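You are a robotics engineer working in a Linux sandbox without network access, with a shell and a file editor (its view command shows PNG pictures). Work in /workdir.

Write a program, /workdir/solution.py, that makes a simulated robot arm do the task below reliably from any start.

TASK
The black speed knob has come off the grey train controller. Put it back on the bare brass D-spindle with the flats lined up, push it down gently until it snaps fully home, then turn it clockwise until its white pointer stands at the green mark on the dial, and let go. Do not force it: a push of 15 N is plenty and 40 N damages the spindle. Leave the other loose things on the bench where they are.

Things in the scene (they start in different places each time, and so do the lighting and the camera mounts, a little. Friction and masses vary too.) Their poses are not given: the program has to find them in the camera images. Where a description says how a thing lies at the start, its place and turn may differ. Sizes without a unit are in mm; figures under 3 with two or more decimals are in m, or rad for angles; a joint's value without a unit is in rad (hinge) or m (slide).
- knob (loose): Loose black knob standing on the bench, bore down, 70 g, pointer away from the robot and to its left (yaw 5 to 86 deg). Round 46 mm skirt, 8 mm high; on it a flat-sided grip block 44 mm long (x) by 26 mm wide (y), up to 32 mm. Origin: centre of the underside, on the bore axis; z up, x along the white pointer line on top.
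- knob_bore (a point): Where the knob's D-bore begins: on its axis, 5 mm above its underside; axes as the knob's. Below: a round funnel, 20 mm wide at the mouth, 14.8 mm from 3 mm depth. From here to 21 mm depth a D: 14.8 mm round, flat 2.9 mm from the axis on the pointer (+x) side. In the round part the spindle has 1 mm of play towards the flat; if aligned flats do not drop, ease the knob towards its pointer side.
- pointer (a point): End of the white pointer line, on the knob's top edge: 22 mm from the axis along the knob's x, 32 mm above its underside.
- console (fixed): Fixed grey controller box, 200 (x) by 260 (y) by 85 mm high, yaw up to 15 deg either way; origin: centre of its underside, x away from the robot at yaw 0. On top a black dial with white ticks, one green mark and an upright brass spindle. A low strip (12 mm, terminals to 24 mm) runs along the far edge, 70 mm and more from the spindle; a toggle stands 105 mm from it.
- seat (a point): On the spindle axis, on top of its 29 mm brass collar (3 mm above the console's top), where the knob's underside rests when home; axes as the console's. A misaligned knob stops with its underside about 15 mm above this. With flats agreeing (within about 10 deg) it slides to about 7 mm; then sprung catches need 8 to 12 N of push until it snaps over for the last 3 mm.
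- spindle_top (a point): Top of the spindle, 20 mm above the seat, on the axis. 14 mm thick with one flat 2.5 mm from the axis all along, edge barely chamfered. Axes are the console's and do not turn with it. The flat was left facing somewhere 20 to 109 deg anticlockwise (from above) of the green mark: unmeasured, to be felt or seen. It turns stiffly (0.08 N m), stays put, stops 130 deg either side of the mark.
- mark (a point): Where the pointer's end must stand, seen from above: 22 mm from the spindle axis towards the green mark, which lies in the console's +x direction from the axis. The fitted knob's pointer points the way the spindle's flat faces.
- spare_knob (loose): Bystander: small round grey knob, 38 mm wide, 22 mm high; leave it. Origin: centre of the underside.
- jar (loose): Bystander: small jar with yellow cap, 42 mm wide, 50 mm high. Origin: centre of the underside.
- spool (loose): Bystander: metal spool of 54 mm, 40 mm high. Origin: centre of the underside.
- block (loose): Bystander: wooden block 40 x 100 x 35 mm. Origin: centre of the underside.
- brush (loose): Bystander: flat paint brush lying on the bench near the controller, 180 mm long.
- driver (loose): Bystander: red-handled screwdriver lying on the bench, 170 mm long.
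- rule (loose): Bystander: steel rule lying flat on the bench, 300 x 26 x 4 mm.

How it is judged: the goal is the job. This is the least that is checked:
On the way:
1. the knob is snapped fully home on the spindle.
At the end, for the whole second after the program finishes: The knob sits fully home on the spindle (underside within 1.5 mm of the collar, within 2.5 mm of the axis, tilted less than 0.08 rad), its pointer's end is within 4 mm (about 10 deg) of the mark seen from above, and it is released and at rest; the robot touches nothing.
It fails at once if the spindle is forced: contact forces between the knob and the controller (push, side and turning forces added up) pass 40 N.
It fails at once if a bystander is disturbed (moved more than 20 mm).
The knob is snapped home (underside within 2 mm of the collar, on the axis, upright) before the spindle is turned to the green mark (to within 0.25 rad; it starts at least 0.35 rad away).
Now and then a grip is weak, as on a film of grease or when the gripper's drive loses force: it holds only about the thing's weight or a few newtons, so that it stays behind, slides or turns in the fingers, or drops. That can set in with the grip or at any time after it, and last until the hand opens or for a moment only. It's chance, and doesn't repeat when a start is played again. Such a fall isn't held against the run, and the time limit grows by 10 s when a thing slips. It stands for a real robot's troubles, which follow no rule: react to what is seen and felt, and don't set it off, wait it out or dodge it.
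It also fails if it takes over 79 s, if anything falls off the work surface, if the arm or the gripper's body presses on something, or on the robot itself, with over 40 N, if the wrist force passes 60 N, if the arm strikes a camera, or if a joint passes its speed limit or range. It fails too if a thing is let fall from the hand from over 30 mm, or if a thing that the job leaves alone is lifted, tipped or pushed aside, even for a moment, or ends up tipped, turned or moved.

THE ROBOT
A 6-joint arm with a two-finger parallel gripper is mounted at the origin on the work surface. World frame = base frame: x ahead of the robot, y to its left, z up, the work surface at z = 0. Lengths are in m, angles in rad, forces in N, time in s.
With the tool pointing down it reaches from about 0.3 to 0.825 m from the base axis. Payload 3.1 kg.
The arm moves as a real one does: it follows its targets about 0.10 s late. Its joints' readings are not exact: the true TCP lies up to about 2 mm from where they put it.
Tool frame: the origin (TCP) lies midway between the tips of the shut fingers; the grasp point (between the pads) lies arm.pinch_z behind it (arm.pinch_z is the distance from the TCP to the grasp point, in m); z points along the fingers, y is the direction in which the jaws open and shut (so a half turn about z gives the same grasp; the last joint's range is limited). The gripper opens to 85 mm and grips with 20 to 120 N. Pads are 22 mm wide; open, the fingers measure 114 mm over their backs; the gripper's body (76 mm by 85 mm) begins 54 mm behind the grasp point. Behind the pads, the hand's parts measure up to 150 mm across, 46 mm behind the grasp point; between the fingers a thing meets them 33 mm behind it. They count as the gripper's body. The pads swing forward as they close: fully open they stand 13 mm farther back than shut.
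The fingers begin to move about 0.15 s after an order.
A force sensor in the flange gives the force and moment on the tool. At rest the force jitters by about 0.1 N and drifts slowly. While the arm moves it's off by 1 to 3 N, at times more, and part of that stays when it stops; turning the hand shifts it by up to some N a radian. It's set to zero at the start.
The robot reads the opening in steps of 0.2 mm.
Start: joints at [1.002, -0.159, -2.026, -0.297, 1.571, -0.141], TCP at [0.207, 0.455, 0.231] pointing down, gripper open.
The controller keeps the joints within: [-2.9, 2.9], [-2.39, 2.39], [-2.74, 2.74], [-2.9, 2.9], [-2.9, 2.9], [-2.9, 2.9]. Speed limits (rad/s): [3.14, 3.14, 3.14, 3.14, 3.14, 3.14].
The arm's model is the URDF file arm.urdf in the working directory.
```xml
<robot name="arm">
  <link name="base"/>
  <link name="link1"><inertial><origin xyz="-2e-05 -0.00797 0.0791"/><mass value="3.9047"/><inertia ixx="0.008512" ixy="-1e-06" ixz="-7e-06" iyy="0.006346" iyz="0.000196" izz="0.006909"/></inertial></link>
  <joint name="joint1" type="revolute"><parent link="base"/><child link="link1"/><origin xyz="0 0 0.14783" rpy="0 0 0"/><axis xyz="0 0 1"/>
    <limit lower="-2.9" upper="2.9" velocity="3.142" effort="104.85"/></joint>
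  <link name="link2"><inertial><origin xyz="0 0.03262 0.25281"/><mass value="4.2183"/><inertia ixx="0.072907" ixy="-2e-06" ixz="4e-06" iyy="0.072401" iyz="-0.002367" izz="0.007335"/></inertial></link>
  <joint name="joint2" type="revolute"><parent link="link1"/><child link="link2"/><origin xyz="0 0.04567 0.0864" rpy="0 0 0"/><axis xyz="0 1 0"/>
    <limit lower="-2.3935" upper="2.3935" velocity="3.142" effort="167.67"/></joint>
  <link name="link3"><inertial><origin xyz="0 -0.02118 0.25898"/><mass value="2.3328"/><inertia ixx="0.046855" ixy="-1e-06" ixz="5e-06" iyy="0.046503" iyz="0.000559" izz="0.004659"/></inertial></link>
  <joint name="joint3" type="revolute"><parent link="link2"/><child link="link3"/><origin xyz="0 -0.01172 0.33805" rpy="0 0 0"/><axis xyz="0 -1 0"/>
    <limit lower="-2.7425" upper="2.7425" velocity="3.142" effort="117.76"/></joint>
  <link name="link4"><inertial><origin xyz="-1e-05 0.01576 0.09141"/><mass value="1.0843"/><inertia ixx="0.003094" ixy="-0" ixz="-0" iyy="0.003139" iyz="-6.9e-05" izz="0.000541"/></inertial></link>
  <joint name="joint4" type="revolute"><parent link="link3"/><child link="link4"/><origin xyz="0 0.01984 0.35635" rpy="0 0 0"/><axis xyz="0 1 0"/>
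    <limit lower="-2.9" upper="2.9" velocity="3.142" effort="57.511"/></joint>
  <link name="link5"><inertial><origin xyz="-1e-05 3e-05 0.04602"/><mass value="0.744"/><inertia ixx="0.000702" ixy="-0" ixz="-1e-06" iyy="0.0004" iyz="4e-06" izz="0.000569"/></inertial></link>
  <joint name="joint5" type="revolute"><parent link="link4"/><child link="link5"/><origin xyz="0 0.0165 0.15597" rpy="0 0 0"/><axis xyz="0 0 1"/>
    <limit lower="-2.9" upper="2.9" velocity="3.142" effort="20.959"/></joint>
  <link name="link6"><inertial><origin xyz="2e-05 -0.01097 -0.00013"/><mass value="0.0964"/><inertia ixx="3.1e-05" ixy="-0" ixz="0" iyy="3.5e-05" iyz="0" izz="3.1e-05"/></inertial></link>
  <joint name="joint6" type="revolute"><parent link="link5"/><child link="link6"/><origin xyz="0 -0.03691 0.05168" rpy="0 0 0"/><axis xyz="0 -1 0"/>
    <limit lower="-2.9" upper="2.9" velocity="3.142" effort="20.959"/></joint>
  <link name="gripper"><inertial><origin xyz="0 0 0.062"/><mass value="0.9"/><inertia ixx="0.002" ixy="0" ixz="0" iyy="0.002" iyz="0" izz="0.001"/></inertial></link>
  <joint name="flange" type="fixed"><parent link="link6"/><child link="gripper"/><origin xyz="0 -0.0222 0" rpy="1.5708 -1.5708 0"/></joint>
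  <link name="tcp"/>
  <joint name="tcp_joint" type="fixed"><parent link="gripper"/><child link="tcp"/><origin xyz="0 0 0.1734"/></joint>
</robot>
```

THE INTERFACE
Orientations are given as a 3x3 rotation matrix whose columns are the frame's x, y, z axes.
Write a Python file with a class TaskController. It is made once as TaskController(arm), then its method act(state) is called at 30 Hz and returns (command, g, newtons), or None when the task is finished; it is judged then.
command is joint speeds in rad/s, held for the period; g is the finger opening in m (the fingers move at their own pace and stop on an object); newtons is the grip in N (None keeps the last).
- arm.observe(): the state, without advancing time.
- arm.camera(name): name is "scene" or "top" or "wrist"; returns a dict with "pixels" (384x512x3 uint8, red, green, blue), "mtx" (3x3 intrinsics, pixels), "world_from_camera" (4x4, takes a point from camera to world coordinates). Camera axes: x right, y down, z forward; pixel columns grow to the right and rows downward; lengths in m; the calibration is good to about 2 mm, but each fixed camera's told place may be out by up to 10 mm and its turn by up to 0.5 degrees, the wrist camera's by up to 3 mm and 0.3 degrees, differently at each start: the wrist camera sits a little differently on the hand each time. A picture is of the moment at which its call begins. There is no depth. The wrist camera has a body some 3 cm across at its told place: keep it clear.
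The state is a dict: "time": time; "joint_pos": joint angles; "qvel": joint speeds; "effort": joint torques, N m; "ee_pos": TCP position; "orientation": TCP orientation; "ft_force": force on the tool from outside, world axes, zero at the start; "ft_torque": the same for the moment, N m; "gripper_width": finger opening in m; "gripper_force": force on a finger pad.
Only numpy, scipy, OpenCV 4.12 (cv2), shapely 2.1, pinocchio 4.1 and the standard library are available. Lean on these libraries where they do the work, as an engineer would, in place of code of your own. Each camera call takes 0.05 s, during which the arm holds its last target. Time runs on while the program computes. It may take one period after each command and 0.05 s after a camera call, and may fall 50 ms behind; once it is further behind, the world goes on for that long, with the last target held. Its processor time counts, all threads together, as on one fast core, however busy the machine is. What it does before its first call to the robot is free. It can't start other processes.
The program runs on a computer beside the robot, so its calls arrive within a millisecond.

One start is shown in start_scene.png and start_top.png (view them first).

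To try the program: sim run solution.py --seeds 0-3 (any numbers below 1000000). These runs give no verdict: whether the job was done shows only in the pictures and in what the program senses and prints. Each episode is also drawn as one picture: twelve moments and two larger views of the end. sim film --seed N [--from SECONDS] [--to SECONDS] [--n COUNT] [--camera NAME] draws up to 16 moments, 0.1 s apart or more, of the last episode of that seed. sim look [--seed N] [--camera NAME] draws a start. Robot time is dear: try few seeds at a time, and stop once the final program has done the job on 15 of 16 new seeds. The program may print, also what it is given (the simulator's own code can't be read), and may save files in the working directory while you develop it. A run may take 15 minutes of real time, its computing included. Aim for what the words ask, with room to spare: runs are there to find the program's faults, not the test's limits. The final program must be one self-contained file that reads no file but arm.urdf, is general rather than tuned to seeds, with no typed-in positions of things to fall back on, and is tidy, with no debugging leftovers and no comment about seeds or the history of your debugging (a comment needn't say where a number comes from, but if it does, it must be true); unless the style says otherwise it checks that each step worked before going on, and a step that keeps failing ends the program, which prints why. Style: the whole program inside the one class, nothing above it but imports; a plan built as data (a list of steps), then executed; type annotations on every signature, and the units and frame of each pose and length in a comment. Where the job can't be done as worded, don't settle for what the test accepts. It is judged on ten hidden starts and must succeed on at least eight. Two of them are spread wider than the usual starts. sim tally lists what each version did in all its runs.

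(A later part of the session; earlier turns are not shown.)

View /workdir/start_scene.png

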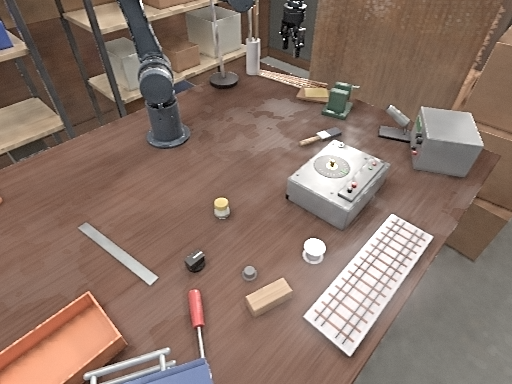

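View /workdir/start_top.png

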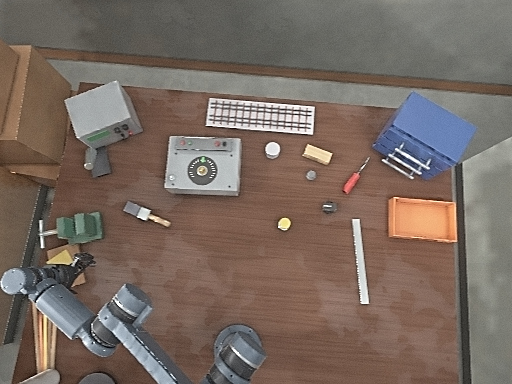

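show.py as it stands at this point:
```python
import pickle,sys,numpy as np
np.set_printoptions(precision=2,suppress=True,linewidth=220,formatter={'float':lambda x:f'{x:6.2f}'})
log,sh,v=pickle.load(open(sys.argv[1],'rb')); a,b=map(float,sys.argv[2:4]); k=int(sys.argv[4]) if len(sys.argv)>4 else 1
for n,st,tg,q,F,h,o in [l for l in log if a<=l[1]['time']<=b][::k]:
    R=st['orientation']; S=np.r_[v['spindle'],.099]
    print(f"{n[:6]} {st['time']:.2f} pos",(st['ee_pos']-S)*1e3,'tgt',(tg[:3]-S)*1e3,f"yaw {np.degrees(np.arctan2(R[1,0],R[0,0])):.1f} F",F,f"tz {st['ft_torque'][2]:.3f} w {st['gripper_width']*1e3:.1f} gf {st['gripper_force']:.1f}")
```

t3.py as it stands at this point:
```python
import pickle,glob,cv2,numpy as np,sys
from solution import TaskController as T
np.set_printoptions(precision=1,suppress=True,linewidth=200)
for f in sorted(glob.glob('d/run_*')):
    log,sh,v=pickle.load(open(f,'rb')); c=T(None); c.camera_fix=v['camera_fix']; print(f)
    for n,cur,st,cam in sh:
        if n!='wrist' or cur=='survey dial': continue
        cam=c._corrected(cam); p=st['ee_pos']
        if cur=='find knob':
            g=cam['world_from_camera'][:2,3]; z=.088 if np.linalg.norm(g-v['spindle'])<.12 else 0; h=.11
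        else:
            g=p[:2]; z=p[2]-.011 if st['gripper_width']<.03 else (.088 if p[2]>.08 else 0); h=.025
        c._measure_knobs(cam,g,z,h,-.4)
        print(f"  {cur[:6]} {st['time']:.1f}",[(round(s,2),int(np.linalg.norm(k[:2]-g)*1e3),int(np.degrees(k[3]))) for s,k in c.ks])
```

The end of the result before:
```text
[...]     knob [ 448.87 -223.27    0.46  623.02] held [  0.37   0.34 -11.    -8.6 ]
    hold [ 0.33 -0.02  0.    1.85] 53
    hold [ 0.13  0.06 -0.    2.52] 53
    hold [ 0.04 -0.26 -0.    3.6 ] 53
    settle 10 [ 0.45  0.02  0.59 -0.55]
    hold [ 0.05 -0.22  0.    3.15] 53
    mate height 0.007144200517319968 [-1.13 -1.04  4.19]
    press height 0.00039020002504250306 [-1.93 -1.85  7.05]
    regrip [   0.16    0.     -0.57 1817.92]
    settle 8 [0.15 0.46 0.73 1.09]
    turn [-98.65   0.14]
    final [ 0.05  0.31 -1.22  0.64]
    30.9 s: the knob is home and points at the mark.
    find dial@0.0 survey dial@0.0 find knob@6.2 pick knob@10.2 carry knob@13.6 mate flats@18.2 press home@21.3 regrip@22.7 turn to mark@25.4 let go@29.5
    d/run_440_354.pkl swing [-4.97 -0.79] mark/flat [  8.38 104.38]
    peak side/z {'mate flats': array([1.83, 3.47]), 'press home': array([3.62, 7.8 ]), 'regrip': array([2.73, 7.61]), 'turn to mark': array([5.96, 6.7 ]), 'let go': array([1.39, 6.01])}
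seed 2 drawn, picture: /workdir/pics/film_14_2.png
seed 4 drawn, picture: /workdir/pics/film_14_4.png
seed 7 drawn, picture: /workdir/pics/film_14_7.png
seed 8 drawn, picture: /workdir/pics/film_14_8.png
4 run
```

```bash
cd /workdir; python show.py d/run_650_161.pkl 24.4 26.6 3; python show.py d/run_440_354.pkl 22.4 31 4
```

View /workdir/pics/film_14_8.png

```text
regrip 24.42 pos [ -0.31   0.00   0.31] tgt [  0.00   0.00   1.00] yaw 38.5 F [  0.08   0.23   0.19] tz -0.004 w 44.5 gf 0.0
regrip 24.52 pos [ -0.34   0.02   0.27] tgt [  0.00   0.00   1.00] yaw 38.5 F [ -0.02  -0.18  -0.29] tz -0.008 w 30.2 gf 0.0
regrip 24.62 pos [ -0.09  -0.31   0.56] tgt [  0.00   0.00   1.00] yaw 38.5 F [ -0.17   0.30   0.80] tz -0.003 w 24.9 gf 52.8
regrip 24.72 pos [ -0.12  -0.30   0.55] tgt [  0.00   0.00   1.00] yaw 38.5 F [ -0.50  -0.17   2.15] tz -0.003 w 24.9 gf 52.8
turn t 24.87 pos [ -0.23  -0.32   0.35] tgt [  0.00   0.00   1.00] yaw 38.5 F [ -0.09   0.17   0.29] tz -0.002 w 25.9 gf 4.0
turn t 24.97 pos [ -0.23  -0.34   0.33] tgt [  0.00   0.00   0.95] yaw 38.2 F [ -0.37   0.17   0.51] tz 0.001 w 25.9 gf 1.7
turn t 25.07 pos [ -0.24  -0.33   0.32] tgt [  0.00   0.00   0.91] yaw 37.5 F [ -0.71  -0.60   0.37] tz 0.002 w 25.9 gf 1.7
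turn t 25.17 pos [ -0.24  -0.32   0.32] tgt [  0.00   0.00   0.88] yaw 36.3 F [ -0.59   0.21   0.30] tz -0.002 w 25.9 gf 1.7
turn t 25.27 pos [ -0.26  -0.22   0.31] tgt [  0.00   0.00   0.85] yaw 34.5 F [ -0.58   0.12   0.44] tz -0.003 w 25.9 gf 1.7
turn t 25.37 pos [ -0.24  -0.17   0.35] tgt [  0.00   0.00   0.82] yaw 32.4 F [  0.39   0.09   1.21] tz -0.006 w 25.9 gf 1.7
turn t 25.47 pos [ -0.22  -0.28   0.34] tgt [  0.00   0.00   0.80] yaw 29.8 F [  0.63  -0.59   0.65] tz 0.013 w 25.9 gf 1.9
turn t 25.57 pos [ -0.23  -0.35   0.33] tgt [  0.00   0.00   0.79] yaw 26.8 F [  0.08  -0.27   0.86] tz 0.036 w 26.7 gf 1.7
turn t 25.67 pos [ -0.22  -0.35   0.33] tgt [  0.00   0.00   0.75] yaw 23.6 F [ -0.05  -0.21   0.54] tz 0.034 w 27.9 gf 1.7
turn t 25.77 pos [ -0.22  -0.36   0.34] tgt [  0.00   0.00   0.72] yaw 20.2 F [ -0.52  -0.07   0.50] tz 0.042 w 29.4 gf 1.7
regrip 25.87 pos [ -0.22  -0.36   0.34] tgt [  0.00   0.00   0.69] yaw 16.6 F [ -0.04   0.37  -0.21] tz 0.032 w 31.0 gf 1.7
regrip 25.97 pos [ -0.22  -0.36   0.33] tgt [  0.00   0.00   0.69] yaw 14.0 F [ -0.37  -0.00   0.11] tz 0.037 w 32.2 gf 1.8
regrip 26.07 pos [ -0.25  -0.32   0.30] tgt [  0.00   0.00   0.69] yaw 13.5 F [ -0.25   0.62   0.25] tz -0.015 w 38.3 gf 0.0
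regrip 26.17 pos [ -0.25  -0.17   0.34] tgt [  0.00   0.00   0.69] yaw 13.5 F [ -0.59   0.23   0.08] tz -0.008 w 46.0 gf 0.0
regrip 26.27 pos [ -0.25  -0.14   0.34] tgt [  0.00   0.00   0.75] yaw 13.5 F [ -0.47   0.17  -0.02] tz -0.014 w 46.0 gf 0.0
regrip 26.42 pos [ -0.25  -0.12   0.34] tgt [  0.00   0.00   3.01] yaw 13.7 F [ -0.60   0.19   0.04] tz -0.015 w 46.0 gf 0.0
regrip 26.52 pos [ -0.56  -0.17   0.34] tgt [  0.00   0.00   6.81] yaw 18.3 F [  0.42   0.08  -0.84] tz -0.014 w 46.0 gf 0.0
press  22.40 pos [  0.49   0.37   0.39] tgt [ -0.12   0.31  -0.27] yaw 104.4 F [ -2.11  -1.78   7.80] tz 0.052 w 24.9 gf 53.9
press  22.53 pos [  0.49   0.38   0.40] tgt [ -0.17   0.26   0.24] yaw 104.4 F [ -2.28  -1.55   7.49] tz 0.058 w 24.9 gf 53.9
regrip 22.67 pos [  0.49   0.37   0.39] tgt [ -0.21   0.23   0.63] yaw 104.4 F [ -1.93  -1.43   7.37] tz 0.058 w 24.9 gf 53.9
regrip 22.80 pos [  0.49   0.37   0.39] tgt [ -0.21   0.23   0.63] yaw 104.4 F [ -1.86  -1.65   7.61] tz 0.054 w 24.9 gf 53.9
regrip 22.93 pos [  0.44   0.34   0.29] tgt [ -0.21   0.23   0.63] yaw 104.4 F [  0.22  -0.07   2.27] tz 0.059 w 40.6 gf 0.0
regrip 23.07 pos [ -0.02   0.08  -0.27] tgt [ -0.21   0.23   0.63] yaw 104.4 F [ -0.12   0.07   1.24] tz 0.057 w 46.0 gf 0.0
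regrip 23.25 pos [ -0.32  -0.14  -0.77] tgt [ -0.18   0.20   1.69] yaw 104.4 F [  0.37  -0.19   0.39] tz 0.067 w 46.0 gf 0.0
regrip 23.38 pos [ -1.28  -1.11  -0.07] tgt [ -0.00   0.01   7.83] yaw 104.2 F [  0.05   0.12  -0.07] tz 0.060 w 46.0 gf 0.0
regrip 23.52 pos [ -0.38  -1.29   5.91] tgt [  0.00   0.00   7.95] yaw 104.0 F [  0.16  -0.51   0.67] tz 0.064 w 46.0 gf 0.0
regrip 23.65 pos [ -0.23  -1.22   6.39] tgt [  0.00   0.00   7.44] yaw 104.0 F [ -0.11  -0.34   0.00] tz 0.062 w 46.0 gf 0.0
regrip 23.78 pos [ -0.17  -1.22   6.49] tgt [  0.00   0.00   6.30] yaw 104.0 F [  0.38  -0.29   0.54] tz 0.059 w 46.0 gf 0.0
regrip 23.92 pos [  0.49  -0.80   6.34] tgt [  0.00   0.00   4.71] yaw 104.0 F [ -0.08  -0.39   0.92] tz 0.055 w 46.0 gf 0.0
regrip 24.05 pos [  0.09  -1.03   3.84] tgt [  0.00   0.00   3.07] yaw 104.0 F [  0.07  -1.13   0.37] tz 0.070 w 46.0 gf 0.0
regrip 24.18 pos [ -0.04  -0.94   1.93] tgt [  0.00   0.00   1.79] yaw 104.0 F [ -0.00  -0.67   0.78] tz 0.061 w 46.0 gf 0.0
regrip 24.32 pos [  0.01  -0.92   0.72] tgt [  0.00   0.00   1.12] yaw 104.0 F [ -0.02  -0.45   0.87] tz 0.059 w 46.0 gf 0.0
regrip 24.45 pos [  0.11  -0.88   0.26] tgt [  0.00   0.00   1.00] yaw 104.0 F [ -0.11  -0.49   0.82] tz 0.065 w 46.0 gf 0.0
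regrip 24.58 pos [  0.16  -0.84   0.27] tgt [  0.00   0.00   1.00] yaw 104.0 F [  0.13  -0.38   0.96] tz 0.057 w 46.0 gf 0.0
regrip 24.72 pos [  0.03  -0.69   0.26] tgt [  0.00   0.00   1.00] yaw 104.0 F [  0.31  -0.32   0.62] tz 0.073 w 46.0 gf 0.0
regrip 24.85 pos [ -0.27  -0.32   0.26] tgt [  0.00   0.00   1.00] yaw 104.1 F [ -0.03  -0.24   0.81] tz 0.065 w 46.0 gf 0.0
regrip 24.98 pos [ -0.39  -0.18   0.25] tgt [  0.00   0.00   1.00] yaw 104.1 F [  0.28   0.05  -0.03] tz 0.063 w 46.0 gf 0.0
regrip 25.12 pos [ -0.41  -0.14   0.27] tgt [  0.00   0.00   1.00] yaw 104.2 F [ -0.02   0.05  -0.34] tz 0.060 w 44.5 gf 0.0
regrip 25.25 pos [ -0.26  -0.21   0.37] tgt [  0.00   0.00   1.00] yaw 104.2 F [ -1.81  -2.03   6.75] tz 0.093 w 25.4 gf 23.2
regrip 25.38 pos [ -0.10  -0.27   0.52] tgt [  0.00   0.00   1.00] yaw 104.2 F [  0.76  -0.25   2.36] tz 0.071 w 24.9 gf 52.8
turn t 25.57 pos [ -0.09  -0.27   0.54] tgt [  0.00   0.00   1.05] yaw 104.2 F [  0.10  -0.19   1.64] tz 0.060 w 24.9 gf 52.8
turn t 25.70 pos [ -0.09  -0.26   0.54] tgt [  0.00   0.00   1.11] yaw 104.1 F [  0.31  -0.09   1.84] tz 0.066 w 24.9 gf 52.8
turn t 25.83 pos [ -0.17  -0.31   0.52] tgt [  0.00   0.00   1.18] yaw 103.2 F [  0.46   0.01   2.78] tz 0.063 w 24.9 gf 52.9
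turn t 25.97 pos [ -0.37  -0.39   0.55] tgt [  0.03   0.02   1.31] yaw 101.8 F [  2.55   1.91   1.26] tz 0.078 w 24.9 gf 52.8
turn t 26.10 pos [ -0.20  -0.12   0.78] tgt [  0.04   0.03   1.13] yaw 99.8 F [  0.23   0.69  -2.16] tz 0.059 w 24.9 gf 52.4
turn t 26.23 pos [ -0.23   0.03   0.80] tgt [  0.06   0.05   0.85] yaw 97.4 F [  1.97   1.64  -2.91] tz 0.092 w 24.9 gf 52.3
turn t 26.37 pos [ -0.20   0.11   0.85] tgt [  0.20   0.14   0.45] yaw 94.6 F [  4.67   2.86  -4.46] tz 0.150 w 24.9 gf 52.1
turn t 26.50 pos [ -0.19   0.12   0.86] tgt [  0.38   0.26   0.03] yaw 91.2 F [  4.74   3.60  -4.18] tz 0.124 w 24.9 gf 52.0
turn t 26.63 pos [ -0.15   0.15   0.88] tgt [  0.52   0.36  -0.49] yaw 87.3 F [  4.47   2.13  -5.69] tz 0.136 w 24.9 gf 51.9
turn t 26.77 pos [  0.02   0.24   0.85] tgt [  0.57   0.41  -0.89] yaw 83.0 F [  0.58   0.78  -2.72] tz 0.109 w 24.9 gf 52.1
turn t 26.90 pos [  0.14   0.26   0.81] tgt [  0.57   0.41  -1.09] yaw 78.4 F [ -1.01   0.28  -0.96] tz 0.101 w 24.9 gf 52.4
turn t 27.03 pos [  0.20   0.28   0.79] tgt [  0.56   0.40  -1.25] yaw 73.6 F [ -1.15  -0.74  -0.61] tz 0.100 w 24.9 gf 52.4
turn t 27.17 pos [  0.25   0.27   0.79] tgt [  0.54   0.38  -1.35] yaw 68.5 F [ -1.01  -0.78  -0.15] tz 0.083 w 24.9 gf 52.5
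turn t 27.30 pos [  0.30   0.27   0.79] tgt [  0.53   0.37  -1.45] yaw 63.2 F [ -0.96  -0.71  -1.10] tz 0.080 w 24.9 gf 52.5
turn t 27.43 pos [  0.34   0.25   0.78] tgt [  0.49   0.35  -1.53] yaw 57.9 F [ -2.35  -0.56  -0.24] tz 0.066 w 24.9 gf 52.6
turn t 27.57 pos [  0.37   0.24   0.79] tgt [  0.44   0.33  -1.61] yaw 52.5 F [ -2.45  -1.48  -0.33] tz 0.057 w 24.9 gf 52.5
turn t 27.70 pos [  0.40   0.22   0.79] tgt [  0.37   0.29  -1.70] yaw 47.2 F [ -2.65  -1.45  -0.25] tz 0.053 w 24.9 gf 52.5
turn t 27.83 pos [  0.44   0.19   0.79] tgt [  0.30   0.25  -1.85] yaw 41.9 F [ -2.07  -1.15  -0.67] tz 0.048 w 24.9 gf 52.5
turn t 27.97 pos [  0.47   0.18   0.80] tgt [  0.20   0.20  -1.94] yaw 36.8 F [ -3.04  -1.75  -0.56] tz 0.037 w 24.9 gf 52.5
turn t 28.10 pos [  0.50   0.16   0.80] tgt [  0.08   0.12  -2.08] yaw 31.9 F [ -3.65  -2.79  -0.73] tz 0.045 w 24.9 gf 52.5
turn t 28.23 pos [  0.53   0.15   0.80] tgt [ -0.07   0.02  -2.24] yaw 27.3 F [ -4.50  -2.59  -1.10] tz 0.031 w 24.9 gf 52.4
turn t 28.37 pos [  0.57   0.13   0.81] tgt [ -0.24  -0.11  -2.42] yaw 23.0 F [ -4.52  -3.16  -1.42] tz 0.036 w 24.9 gf 52.4
turn t 28.50 pos [  0.57   0.11   0.80] tgt [ -0.42  -0.24  -2.56] yaw 19.1 F [ -4.00  -2.90  -0.37] tz 0.034 w 24.9 gf 52.5
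turn t 28.63 pos [  0.57   0.09   0.79] tgt [ -0.57  -0.37  -2.61] yaw 15.7 F [ -3.90  -2.87   1.10] tz 0.030 w 24.9 gf 52.6
turn t 28.77 pos [  0.57   0.06   0.77] tgt [ -0.71  -0.48  -2.63] yaw 12.7 F [ -3.24  -2.83   0.86] tz 0.024 w 24.9 gf 52.7
turn t 28.90 pos [  0.57   0.04   0.76] tgt [ -0.82  -0.59  -2.60] yaw 10.2 F [ -2.52  -3.01   1.25] tz 0.024 w 24.9 gf 52.7
turn t 29.03 pos [  0.54   0.00   0.71] tgt [ -0.89  -0.66  -2.42] yaw 8.1 F [ -0.56  -1.55   3.87] tz 0.023 w 24.9 gf 53.0
turn t 29.17 pos [  0.52  -0.04   0.69] tgt [ -0.89  -0.66  -2.18] yaw 6.7 F [  0.11  -0.17   4.13] tz 0.026 w 24.9 gf 53.1
turn t 29.30 pos [  0.55  -0.07   0.55] tgt [ -0.89  -0.66  -1.87] yaw 5.8 F [ -0.62  -0.75   6.07] tz 0.028 w 24.9 gf 53.3
turn t 29.43 pos [  0.55  -0.08   0.54] tgt [ -0.89  -0.66  -1.49] yaw 5.6 F [ -0.79  -0.80   5.93] tz 0.027 w 24.9 gf 53.3
let go 29.67 pos [  0.56  -0.08   0.54] tgt [ -0.90  -0.67  -1.30] yaw 5.5 F [ -0.97  -0.91   5.74] tz 0.026 w 24.9 gf 53.3
let go 29.80 pos [  0.44  -0.12   0.33] tgt [ -0.90  -0.67  -1.30] yaw 5.5 F [  0.04  -0.45   1.38] tz -0.065 w 26.2 gf 0.4
let go 29.93 pos [ -0.11  -0.43  -0.49] tgt [ -0.90  -0.67  -1.30] yaw 5.5 F [ -0.51   0.11   0.23] tz -0.050 w 45.0 gf 0.0
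let go 30.07 pos [ -0.53  -0.53  -0.97] tgt [ -0.90  -0.67  -1.30] yaw 5.5 F [ -0.47   0.18   0.10] tz -0.044 w 46.0 gf 0.0
let go 30.25 pos [ -0.78  -0.65  -1.22] tgt [ -0.90  -0.67   1.99] yaw 5.5 F [ -0.15  -0.12   0.11] tz -0.053 w 46.0 gf 0.0
let go 30.38 pos [ -3.67  -2.60  -1.95] tgt [ -0.90  -0.67  22.35] yaw 5.5 F [ -0.00   0.70  -2.07] tz -0.070 w 46.0 gf 0.0
let go 30.52 pos [ -4.49  -3.15  16.59] tgt [ -0.90  -0.67  42.71] yaw 5.5 F [ -0.82   0.87  -1.52] tz -0.063 w 46.0 gf 0.0
let go 30.65 pos [ -3.07  -2.25  36.53] tgt [ -0.90  -0.67  46.00] yaw 5.5 F [  0.53   0.28   0.06] tz -0.064 w 46.0 gf 0.0
let go 30.78 pos [ -2.84  -2.12  40.86] tgt [ -0.90  -0.67  46.00] yaw 5.5 F [ -0.06   0.49  -1.04] tz -0.054 w 46.0 gf 0.0
```

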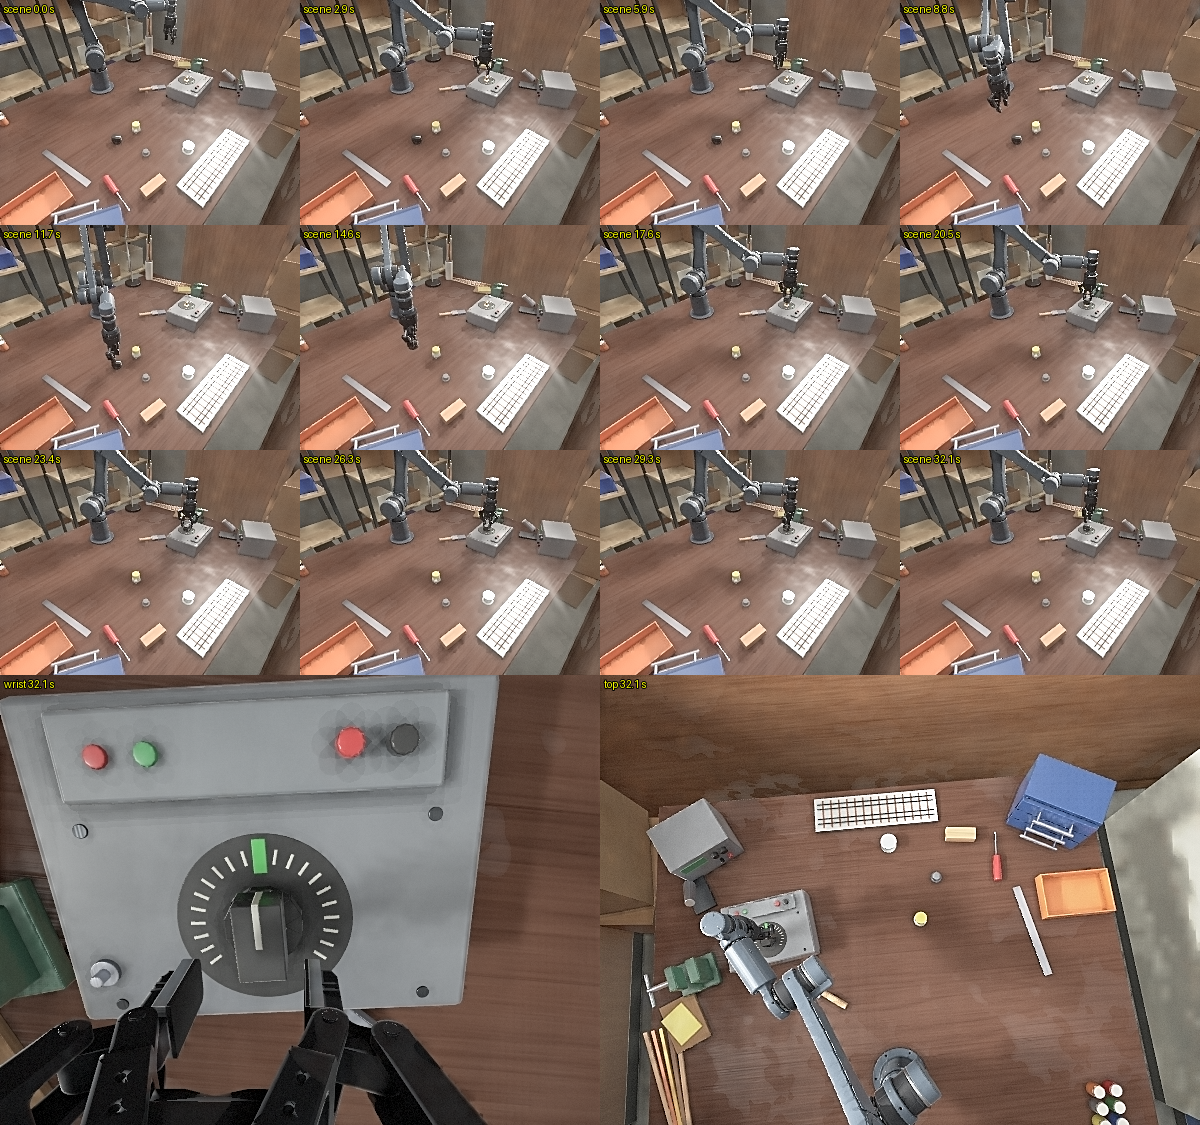

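```bash
cd /workdir; cat > inj.py <<'E'

_Dev = TaskController
class TaskController(_Dev):
    def _measure_flat(s, shots):
        return super()._measure_flat(shots) + (0.45 if MODE=='flat' else 0)
    def act(s, st):
        r=super().act(st)
        if r is None: return r
        p=st['ee_pos']; d=np.linalg.norm(p[:2]-s.spindle)
        trig={'bench':s.cur=='carry knob' and p[2]>.14 and np.linalg.norm(st['qvel'][0])>.4,
              'lift':s.cur=='carry knob' and p[2]>.11,
              'lid':s.cur=='carry knob' and d<.07,
              'hover':s.cur=='carry knob' and d<.005 and p[2]<.135}.get(MODE,False)
        if trig and not hasattr(s,'t0'): s.t0=st['time']; print('INJECT',s.t0,p)
        if hasattr(s,'t0') and st['time']<s.t0+.25: r=(r[0],.029,r[2])
        return r
E
cat > inj.sh <<'E'
(cat solution.py wrap.py; echo "MODE='$1'"; cat inj.py) > inj_$1.py; sim run inj_$1.py --seeds $2 | grep -v -E '^    (tri|settle|calib|hold)'
E
sh inj.sh flat 9; sh inj.sh bench 10; sh inj.sh hover 11;  sh inj.sh lid 12
```

```text
seed 9: ran (48.63 s)
  peaks (forces smoothed over 0.04 s; joint_speed as a share of its limit): {'wrist_N': 11.3, 'joint_speed': 0.61}
  printed:
    knob [ 557.24 -177.84   -1.02 -312.1 ] held [ -0.09   0.43 -11.   -10.55]
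    mate height 0.013666875982407276 [-1.82 -1.12  5.14]
    press height -0.0009628216296312803 [-1.62 -1.37  7.3 ]
    regrip [   0.4    -0.04   -0.8  1710.04]
    42.6 s: 'turn to mark' failed: the knob is not on the spindle
    regrip [  0.03   0.19  -1.48 147.29]
    turn [-3.91  0.76]
    final [ 0.02  0.15 -1.53 -0.38]
    47.3 s: the knob is home and points at the mark.
    find dial@0.0 survey dial@0.0 find knob@6.6 pick knob@10.2 carry knob@14.1 mate flats@18.3 press home@33.4 regrip@35.2 turn to mark@38.7 regrip@42.6 turn to mark@45.3 let go@46.0
    d/run_501_286.pkl swing [0.54 2.64] mark/flat [  8.14 115.92]
    peak side/z {'mate flats': array([7.82, 8.16]), 'press home': array([11.92,  7.71]), 'regrip': array([5.04, 7.45]), 'turn to mark': array([5.75, 5.94]), 'let go': array([2.86, 2.35])}
seed 9 drawn, picture: /workdir/pics/film_15_9.png
1 run
seed 10: ran (44.57 s)
  peaks (forces smoothed over 0.04 s; joint_speed as a share of its limit): {'wrist_N': 9.5, 'joint_speed': 0.6}
  printed:
    knob [ 561.85 -261.43   -0.92  246.34] held [  0.06   0.1  -11.    -4.73]
    14.7 s: 'carry knob' failed: the knob has left the fingers
    knob [ 550.84 -263.16   -0.55  211.08] held [  0.04   0.04 -11.    -3.23]
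    INJECT 21.6833 [ 0.55 -0.21  0.14]
    22.9 s: 'carry knob' failed: the knob has left the fingers
    knob [553.63 -85.45  -0.49 652.41] held [ -0.24   0.02 -11.    -2.6 ]
    mate height 0.00688781339157063 [-0.25 -0.4   0.72]
    press height -0.00044570605436439203 [-2.03 -0.56  7.42]
    regrip [  0.17  -0.2   -0.89 943.02]
    turn [-66.82  -0.46]
    final [ 0.    0.   -1.5   0.48]
    43.3 s: the knob is home and points at the mark.
    find dial@0.0 survey dial@0.0 find knob@7.1 pick knob@10.4 carry knob@13.9 set down@14.7 find knob@15.2 pick knob@17.0 carry knob@20.3 set down@22.9 find knob@23.4 pick knob@25.6 carry knob@29.1 mate flats@32.0 press home@35.0 regrip@36.5 turn to mark@39.0 let go@42.0
    d/run_537_148.pkl swing [-0.31 -2.03] mark/flat [-9.83 54.17]
    peak side/z {'set down': array([2.46, 1.59]), 'mate flats': array([1.65, 0.93]), 'press home': array([3.51, 7.92]), 'regrip': array([3.22, 7.56]), 'turn to mark': array([5.84, 7.12]), 'let go': array([6.19, 7.73])}
seed 10 drawn, picture: /workdir/pics/film_16_10.png
1 run
seed 11: ran (38.72 s)
  peaks (forces smoothed over 0.04 s; joint_speed as a share of its limit): {'wrist_N': 11.51, 'joint_speed': 0.67}
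  printed:
    knob [ 583.99 -196.11   -0.73  992.56] held [  0.04   0.34 -11.    -5.77]
    INJECT 16.55 [0.46 0.17 0.13]
    17.1 s: 'carry knob' failed: the knob is not where it should be
    knob [434.36  90.25  84.62 315.75] held [  0.17   0.22 -11.    12.28]
    mate height 0.006911393770494739 [-0.2   0.33  0.15]
    press height -0.0006221373540917924 [-2.68 -0.25  7.96]
    regrip [ -0.01   0.21  -1.61 291.37]
    turn [-33.92  -1.42]
    final [ 0.13  0.23 -1.62  0.01]
    37.4 s: the knob is home and points at the mark.
    find dial@0.0 survey dial@0.0 find knob@6.8 pick knob@10.1 carry knob@13.6 set down@17.1 find knob@19.5 pick knob@21.7 carry knob@25.0 mate flats@27.2 press home@30.3 regrip@31.8 turn to mark@34.3 let go@36.1
    d/run_460_170.pkl swing [-1.64  0.43] mark/flat [-13.2  16.8]
    peak side/z {'set down': array([4.31, 6.83]), 'mate flats': array([0.99, 0.95]), 'press home': array([4.22, 9.13]), 'regrip': array([3.86, 8.87]), 'turn to mark': array([5.75, 4.69]), 'let go': array([3.07, 5.01])}
seed 11 drawn, picture: /workdir/pics/film_17_11.png
1 run
seed 12: ran (55.42 s, 0.08 s of it while the program computed)
  peaks (forces smoothed over 0.04 s; joint_speed as a share of its limit): {'wrist_N': 3.76, 'joint_speed': 0.64}
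  printed:
    knob [ 544.64 -298.02    0.02 1395.5 ] held [  0.07  -0.07 -11.    -3.79]
    INJECT 17.5667 [0.43 0.29 0.15]
    18.2 s: 'carry knob' failed: the knob has left the fingers
    30.4 s: 'find knob' failed: no upright knob in sight
    42.2 s: 'find knob' failed: no upright knob in sight
    54.0 s: 'find knob' failed: no upright knob in sight
    Giving up: 'find knob' failed 3 times.
    find dial@0.0 survey dial@0.0 find knob@6.1 pick knob@10.5 carry knob@14.6 set down@18.2 find knob@18.8 find knob@30.4 find knob@42.2
    d/run_426_357.pkl swing [-0.59 -1.39] mark/flat [-9.06 40.94]
    peak side/z {'set down': array([0.84, 0.62])}
seed 12 drawn, picture: /workdir/pics/film_18_12.png
1 run
```

```bash
cd /workdir; python show.py d/run_501_286.pkl 19.5 35.5 9; python show.py d/run_537_148.pkl 13.3 14.8 2;python - <<'E'
import pickle,numpy as np,cv2
im=[]
for f,a,b in [('d/run_426_357.pkl',18,22),('d/run_501_286.pkl',42,43.5),('d/run_460_170.pkl',16,17.5)]:
    log,sh,v=pickle.load(open(f,'rb'))
    im+=[s[3]['pixels'][...,::-1] for s in sh if s[0]=='wrist' and a<s[2]['time']<b][:2]
print(len(im)); im+= [im[0]*0]*(6-len(im))
cv2.imwrite('m.png',np.vstack([np.hstack(im[:3]),np.hstack(im[3:6])]))
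E
python t3.py | grep -A22 501_286; sim film --seed 12 --from 17.5 --to 19 --n 12
```

View /workdir/m.png

```text
mate f 19.50 pos [ -0.30   0.19  18.29] tgt [ -0.17   0.36  17.87] yaw 115.9 F [  0.12  -0.56   0.22] tz -0.019 w 24.9 gf 53.6
mate f 19.80 pos [ -0.29   0.18  16.26] tgt [ -0.17   0.36  15.85] yaw 115.9 F [ -0.00  -0.14   0.08] tz -0.014 w 24.9 gf 53.6
mate f 20.10 pos [ -0.15  -0.17  14.26] tgt [ -0.17   0.36  13.81] yaw 115.9 F [ -0.26  -0.33  -0.62] tz -0.023 w 24.9 gf 53.6
mate f 20.40 pos [  0.51   0.12  13.63] tgt [ -0.24   0.39  12.63] yaw 115.9 F [ -2.04  -0.88   5.94] tz -0.028 w 24.9 gf 54.3
mate f 20.70 pos [  0.49   0.09  13.57] tgt [ -0.39   0.54  12.89] yaw 115.9 F [ -0.62  -0.57   5.44] tz -0.024 w 24.9 gf 54.3
mate f 21.00 pos [  0.48   0.09  13.58] tgt [ -0.54   0.69  13.14] yaw 115.9 F [ -0.71  -0.25   5.48] tz -0.024 w 24.9 gf 54.3
mate f 21.30 pos [  0.49   0.09  13.58] tgt [ -0.70   0.85  13.39] yaw 115.9 F [ -0.71  -0.24   5.70] tz -0.027 w 24.9 gf 54.3
mate f 21.60 pos [  0.48   0.16  13.60] tgt [ -0.87   1.03  13.64] yaw 118.5 F [ -0.51  -0.02   5.07] tz -0.028 w 24.9 gf 54.3
mate f 21.90 pos [  0.52   0.18  13.68] tgt [ -1.04   1.23  14.01] yaw 123.6 F [ -0.11  -0.11   6.23] tz -0.034 w 24.9 gf 54.4
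mate f 22.20 pos [  0.56   0.22  13.76] tgt [ -1.21   1.41  14.53] yaw 128.7 F [ -0.61   0.13   7.26] tz -0.031 w 24.9 gf 54.5
mate f 22.50 pos [  0.56   0.23  13.77] tgt [ -1.42   1.58  15.01] yaw 130.0 F [ -0.62   0.12   6.74] tz -0.039 w 24.9 gf 54.5
mate f 22.80 pos [  0.51   0.21  13.75] tgt [ -1.61   1.74  15.54] yaw 130.0 F [  0.50   0.34   7.02] tz -0.032 w 24.9 gf 54.5
mate f 23.10 pos [  0.33   0.10  13.71] tgt [ -1.69   1.94  16.19] yaw 130.0 F [  1.30   0.68   7.70] tz -0.026 w 24.9 gf 54.6
mate f 23.40 pos [ -0.04  -0.17  13.74] tgt [ -1.75   2.10  16.67] yaw 128.3 F [  0.88   0.71   6.59] tz -0.031 w 24.9 gf 54.6
mate f 23.70 pos [ -0.25  -0.57  13.73] tgt [ -1.80   2.26  17.15] yaw 123.2 F [  0.54  -0.24   6.28] tz -0.018 w 24.9 gf 54.6
mate f 24.00 pos [ -0.41  -0.81  13.75] tgt [ -1.85   2.41  17.48] yaw 118.0 F [  1.23  -0.33   5.44] tz -0.007 w 24.9 gf 54.5
mate f 24.30 pos [ -0.51  -0.90  13.74] tgt [ -1.84   2.62  17.72] yaw 112.8 F [  1.61   0.50   5.51] tz -0.004 w 24.9 gf 54.4
mate f 24.60 pos [ -0.61  -0.80  13.67] tgt [ -1.67   2.95  17.82] yaw 107.6 F [  4.05   1.17   3.80] tz 0.007 w 24.9 gf 54.3
mate f 24.90 pos [ -0.65  -0.75  13.61] tgt [ -1.32   3.43  17.75] yaw 102.5 F [  4.79   2.51   2.69] tz -0.006 w 24.9 gf 54.1
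mate f 25.20 pos [ -0.60  -0.76  13.55] tgt [ -0.97   3.93  17.47] yaw 101.4 F [  3.60   2.22   2.40] tz -0.006 w 24.9 gf 54.1
mate f 25.50 pos [ -0.47  -0.40  13.93] tgt [ -0.91   4.20  16.80] yaw 101.3 F [  1.88   0.37   0.10] tz -0.015 w 24.9 gf 53.8
mate f 25.80 pos [ -0.63   0.16  14.18] tgt [ -0.72   4.23  15.92] yaw 101.4 F [  3.76  -4.87  -1.45] tz -0.018 w 24.9 gf 53.6
mate f 26.10 pos [ -0.63   0.14  14.18] tgt [ -0.49   4.07  15.03] yaw 103.8 F [  3.33  -5.19  -0.79] tz -0.029 w 24.9 gf 53.6
mate f 26.40 pos [ -0.40   0.26  14.04] tgt [ -0.32   3.89  14.25] yaw 108.9 F [  2.82  -5.12   0.04] tz -0.032 w 24.9 gf 53.7
mate f 26.70 pos [ -0.26   0.32  13.80] tgt [ -0.22   3.69  13.71] yaw 114.0 F [  2.19  -5.99   1.39] tz -0.033 w 24.9 gf 53.8
mate f 27.00 pos [ -0.09   0.42  13.75] tgt [ -0.21   3.48  13.40] yaw 119.2 F [  0.90  -5.85   2.96] tz -0.044 w 24.9 gf 53.9
mate f 27.30 pos [  0.02   0.50  13.85] tgt [ -0.25   3.22  13.13] yaw 124.4 F [  0.94  -5.73   2.65] tz -0.047 w 24.9 gf 54.0
mate f 27.60 pos [  0.13   0.58  13.95] tgt [ -0.31   2.94  12.83] yaw 129.6 F [  1.05  -5.87   2.23] tz -0.038 w 24.9 gf 53.9
mate f 27.90 pos [  0.27   0.67  14.05] tgt [ -0.45   2.65  12.35] yaw 134.7 F [ -0.06  -5.68   0.58] tz -0.040 w 24.9 gf 53.9
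mate f 28.20 pos [  0.45   0.79  14.05] tgt [ -0.76   2.27  11.93] yaw 139.9 F [ -1.05  -6.04   1.42] tz -0.039 w 24.9 gf 53.9
mate f 28.50 pos [  0.52   0.85  14.08] tgt [ -1.19   1.83  11.46] yaw 145.1 F [ -2.83  -6.35   1.30] tz -0.046 w 24.9 gf 53.9
mate f 28.80 pos [  0.49   0.85  14.03] tgt [ -1.74   1.31  11.09] yaw 150.3 F [ -2.83  -6.29   4.01] tz -0.041 w 24.9 gf 54.1
mate f 29.10 pos [  0.38   0.81  13.94] tgt [ -2.28   0.78  11.27] yaw 155.3 F [ -1.54  -6.04   6.74] tz -0.038 w 24.9 gf 54.4
mate f 29.40 pos [  0.30   0.78  13.91] tgt [ -2.58   0.38  11.85] yaw 155.8 F [  0.03  -5.17   7.59] tz -0.029 w 24.9 gf 54.6
mate f 29.70 pos [  0.17   0.72  13.97] tgt [ -2.71   0.10  12.34] yaw 155.9 F [  2.77  -4.02   4.75] tz -0.008 w 24.9 gf 54.5
mate f 30.00 pos [ -0.07   0.67  13.99] tgt [ -2.54  -0.09  12.41] yaw 155.9 F [  5.03  -3.53   4.15] tz -0.007 w 24.9 gf 54.3
mate f 30.30 pos [ -0.08   0.63  13.97] tgt [ -2.36  -0.29  12.49] yaw 153.0 F [  5.19  -4.34   4.77] tz 0.009 w 24.9 gf 54.3
mate f 30.60 pos [ -0.14   0.57  14.02] tgt [ -2.20  -0.54  12.46] yaw 147.9 F [  5.20  -4.93   2.36] tz 0.001 w 24.9 gf 54.1
mate f 30.90 pos [ -0.13   0.54  13.93] tgt [ -2.03  -0.75  12.32] yaw 142.8 F [  4.47  -4.84   5.32] tz -0.012 w 24.9 gf 54.2
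mate f 31.20 pos [ -0.22   0.34  13.94] tgt [ -1.92  -0.87  12.45] yaw 137.7 F [  4.17  -3.00   2.62] tz -0.010 w 24.9 gf 54.2
mate f 31.50 pos [ -0.25   0.29  13.96] tgt [ -1.85  -0.91  12.29] yaw 132.5 F [  3.29  -2.96   3.38] tz -0.015 w 24.9 gf 54.1
mate f 31.80 pos [ -0.25   0.25  13.93] tgt [ -1.77  -0.95  12.06] yaw 127.4 F [  3.52  -3.68   2.60] tz -0.023 w 24.9 gf 54.1
mate f 32.10 pos [ -0.27   0.23  13.88] tgt [ -1.64  -1.00  11.76] yaw 122.2 F [  4.16  -3.18   1.76] tz -0.001 w 24.9 gf 54.0
mate f 32.40 pos [ -0.37   0.12  13.74] tgt [ -1.52  -1.04  11.46] yaw 117.0 F [  3.89  -3.19   3.73] tz -0.016 w 24.9 gf 54.1
mate f 32.70 pos [ -0.40   0.05  13.60] tgt [ -1.38  -1.04  11.29] yaw 111.8 F [  3.42  -2.43   2.37] tz -0.017 w 24.9 gf 54.1
mate f 33.00 pos [ -0.35   0.03  13.49] tgt [ -1.19  -1.04  10.91] yaw 106.6 F [  3.36  -2.23   2.37] tz -0.018 w 24.9 gf 53.9
mate f 33.30 pos [ -0.52  -0.16  11.99] tgt [ -0.92  -0.95  10.32] yaw 101.4 F [  3.93  -1.05   0.92] tz -0.028 w 24.9 gf 53.8
press  33.60 pos [ -0.78  -0.46   9.77] tgt [ -0.19  -0.81   8.32] yaw 98.3 F [ 10.38   2.79   2.61] tz -0.010 w 24.9 gf 54.0
press  33.90 pos [ -0.56  -0.38   6.56] tgt [  0.78  -0.57   5.92] yaw 98.3 F [  7.10   0.83   4.93] tz -0.031 w 24.9 gf 54.1
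press  34.20 pos [ -0.42  -0.37   4.00] tgt [  1.17  -0.56   3.70] yaw 98.3 F [  4.59   0.26   4.81] tz -0.021 w 24.9 gf 54.3
press  34.50 pos [ -0.46  -0.37   0.54] tgt [  1.71  -0.51   1.42] yaw 98.2 F [  6.48   1.37  -1.00] tz -0.027 w 24.9 gf 53.7
press  34.80 pos [  0.07  -0.09  -0.94] tgt [  1.97  -0.49  -0.12] yaw 98.2 F [ -1.60  -0.85   6.70] tz -0.020 w 24.9 gf 54.5
press  35.10 pos [  0.36  -0.02  -0.97] tgt [  1.88  -0.55   0.39] yaw 98.2 F [ -2.46  -1.19   7.28] tz -0.011 w 24.9 gf 54.7
regrip 35.40 pos [  0.62  -0.17  -1.02] tgt [  1.83  -0.58   0.59] yaw 98.2 F [ -0.84  -0.57  -0.57] tz -0.022 w 26.4 gf 0.3
pick k 13.32 pos [ 24.48 -409.29 -88.94] tgt [ 24.39 -409.35 -88.91] yaw 14.1 F [  1.46  -0.82   6.42] tz 0.008 w 24.9 gf 54.6
pick k 13.38 pos [ 24.52 -409.33 -88.88] tgt [ 24.39 -409.35 -88.91] yaw 14.1 F [  1.75  -0.59  -0.63] tz 0.006 w 24.9 gf 53.6
pick k 13.45 pos [ 24.51 -409.30 -88.91] tgt [ 24.39 -409.35 -88.81] yaw 14.1 F [  1.66  -0.73   0.94] tz 0.011 w 24.9 gf 53.8
pick k 13.57 pos [ 24.50 -409.29 -88.91] tgt [ 24.39 -409.35 -86.84] yaw 14.1 F [  1.43  -0.46   0.65] tz 0.005 w 24.9 gf 53.8
pick k 13.63 pos [ 24.25 -409.17 -88.92] tgt [ 24.39 -409.35 -81.98] yaw 14.1 F [  2.58  -1.18   1.29] tz 0.001 w 24.9 gf 53.8
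pick k 13.70 pos [ 22.92 -408.33 -88.28] tgt [ 24.39 -409.35 -75.84] yaw 14.1 F [  1.35  -0.18  -2.20] tz 0.001 w 24.9 gf 53.7
pick k 13.77 pos [ 22.82 -408.31 -83.56] tgt [ 24.39 -409.35 -70.98] yaw 14.1 F [  1.63  -0.76  -2.50] tz 0.019 w 24.9 gf 53.6
pick k 13.83 pos [ 24.04 -408.97 -76.21] tgt [ 24.39 -409.35 -69.01] yaw 14.1 F [  2.28  -1.40  -0.67] tz 0.013 w 25.6 gf 22.7
carry  13.90 pos [ 25.07 -409.47 -70.48] tgt [ 24.39 -409.35 -68.79] yaw 14.1 F [  2.47  -0.34  -0.31] tz 0.020 w 25.9 gf 8.5
carry  14.02 pos [ 24.96 -409.44 -68.33] tgt [ 24.39 -409.35 -66.24] yaw 14.1 F [  1.89  -0.66  -1.30] tz 0.017 w 25.9 gf 7.4
carry  14.08 pos [ 24.54 -409.21 -68.02] tgt [ 24.39 -409.35 -58.41] yaw 14.1 F [  1.79  -1.00  -1.65] tz 0.018 w 25.9 gf 7.4
carry  14.15 pos [ 23.71 -408.70 -65.14] tgt [ 24.39 -409.35 -44.79] yaw 14.1 F [  1.67  -0.69  -2.67] tz 0.012 w 25.9 gf 7.4
carry  14.22 pos [ 23.30 -408.47 -56.66] tgt [ 24.39 -409.35 -26.64] yaw 14.1 F [  1.12  -1.28  -3.27] tz 0.014 w 25.9 gf 7.1
carry  14.28 pos [ 23.50 -408.56 -42.14] tgt [ 24.39 -409.35  -6.33] yaw 14.1 F [  1.73   0.21  -0.89] tz -0.012 w 25.9 gf 5.6
carry  14.35 pos [ 23.96 -408.84 -23.27] tgt [ 24.39 -409.35  13.24] yaw 14.1 F [  1.38  -0.14  -0.75] tz 0.009 w 22.9 gf 0.0
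carry  14.42 pos [ 24.59 -409.19  -2.46] tgt [ 24.39 -409.35  29.37] yaw 14.1 F [ -0.32  -0.81  -0.51] tz 0.004 w 12.2 gf 0.0
carry  14.48 pos [ 25.06 -409.49  17.06] tgt [ 24.39 -409.35  40.15] yaw 14.1 F [  1.85  -1.19  -0.38] tz 0.027 w 1.6 gf 0.0
carry  14.55 pos [ 25.38 -409.65  32.72] tgt [ 24.39 -409.35  45.14] yaw 14.1 F [  0.65  -0.79   0.40] tz 0.009 w 0.0 gf 0.0
carry  14.62 pos [ 25.45 -409.72  42.70] tgt [ 24.39 -409.35  46.00] yaw 14.1 F [  2.16  -0.50  -0.52] tz 0.002 w 0.0 gf 0.0
set do 14.68 pos [ 25.15 -409.53  46.54] tgt [ 24.39 -409.35  46.00] yaw 14.1 F [  1.86  -0.09   0.73] tz 0.004 w 0.0 gf 0.0
set do 14.75 pos [ 24.38 -409.08  46.03] tgt [ 24.39 -409.35  46.00] yaw 14.1 F [  1.39  -0.10  -0.23] tz 0.003 w 0.0 gf 0.0
6
d/run_501_286.pkl
  find k 9.4 [(0.55, 9, -17), (-0.17, 11, 162)]
  find k 10.2 [(0.48, 68, -17), (-0.29, 54, 162)]
  pick k 12.0 [(0.15, 0, -17)]
  pick k 13.6 [(0.08, 0, -18)]
  pick k 14.1 [(0.08, 0, -18)]
  carry  14.8 [(0.03, 0, -18)]
  carry  17.2 [(0.49, 0, 114)]
  carry  18.3 [(0.48, 0, 114), (-0.01, 30, -71)]
  regrip 35.7 [(0.54, 1, 97), (0.51, 30, -89), (-0.36, 28, 96)]
  turn t 38.7 [(0.5, 30, -89), (0.5, 0, 97), (-0.21, 36, 3)]
  turn t 42.6 [(0.49, 30, -180), (0.48, 0, 4), (-0.23, 21, -19), (-0.38, 21, 159)]
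  regrip 43.2 [(0.53, 3, 8), (0.44, 29, -174), (-0.12, 33, -26), (-0.22, 25, 3), (-0.37, 30, 155)]
  turn t 45.3 [(0.49, 1, 8), (0.46, 31, -176), (-0.28, 22, -19)]
  turn t 46.0 [(0.47, 31, -181), (0.47, 2, 5), (-0.25, 21, -21)]
  turn t 46.0 [(0.47, 2, 5), (0.47, 31, -181), (-0.24, 21, -21)]
  let go 46.6 [(0.54, 0, 7), (0.48, 28, -176), (-0.13, 35, -26), (-0.27, 30, 159), (-0.34, 25, 1)]
d/run_537_148.pkl
  find k 9.6 [(0.53, 9, 14), (-0.2, 30, -165)]
  find k 10.4 [(0.41, 52, 14), (-0.27, 29, -165)]
  pick k 11.9 [(0.34, 0, 14)]
  pick k 13.4 [(0.32, 0, 13)]
  pick k 13.9 [(0.32, 0, 13)]
picture: /workdir/pics/part_0_12.png
```

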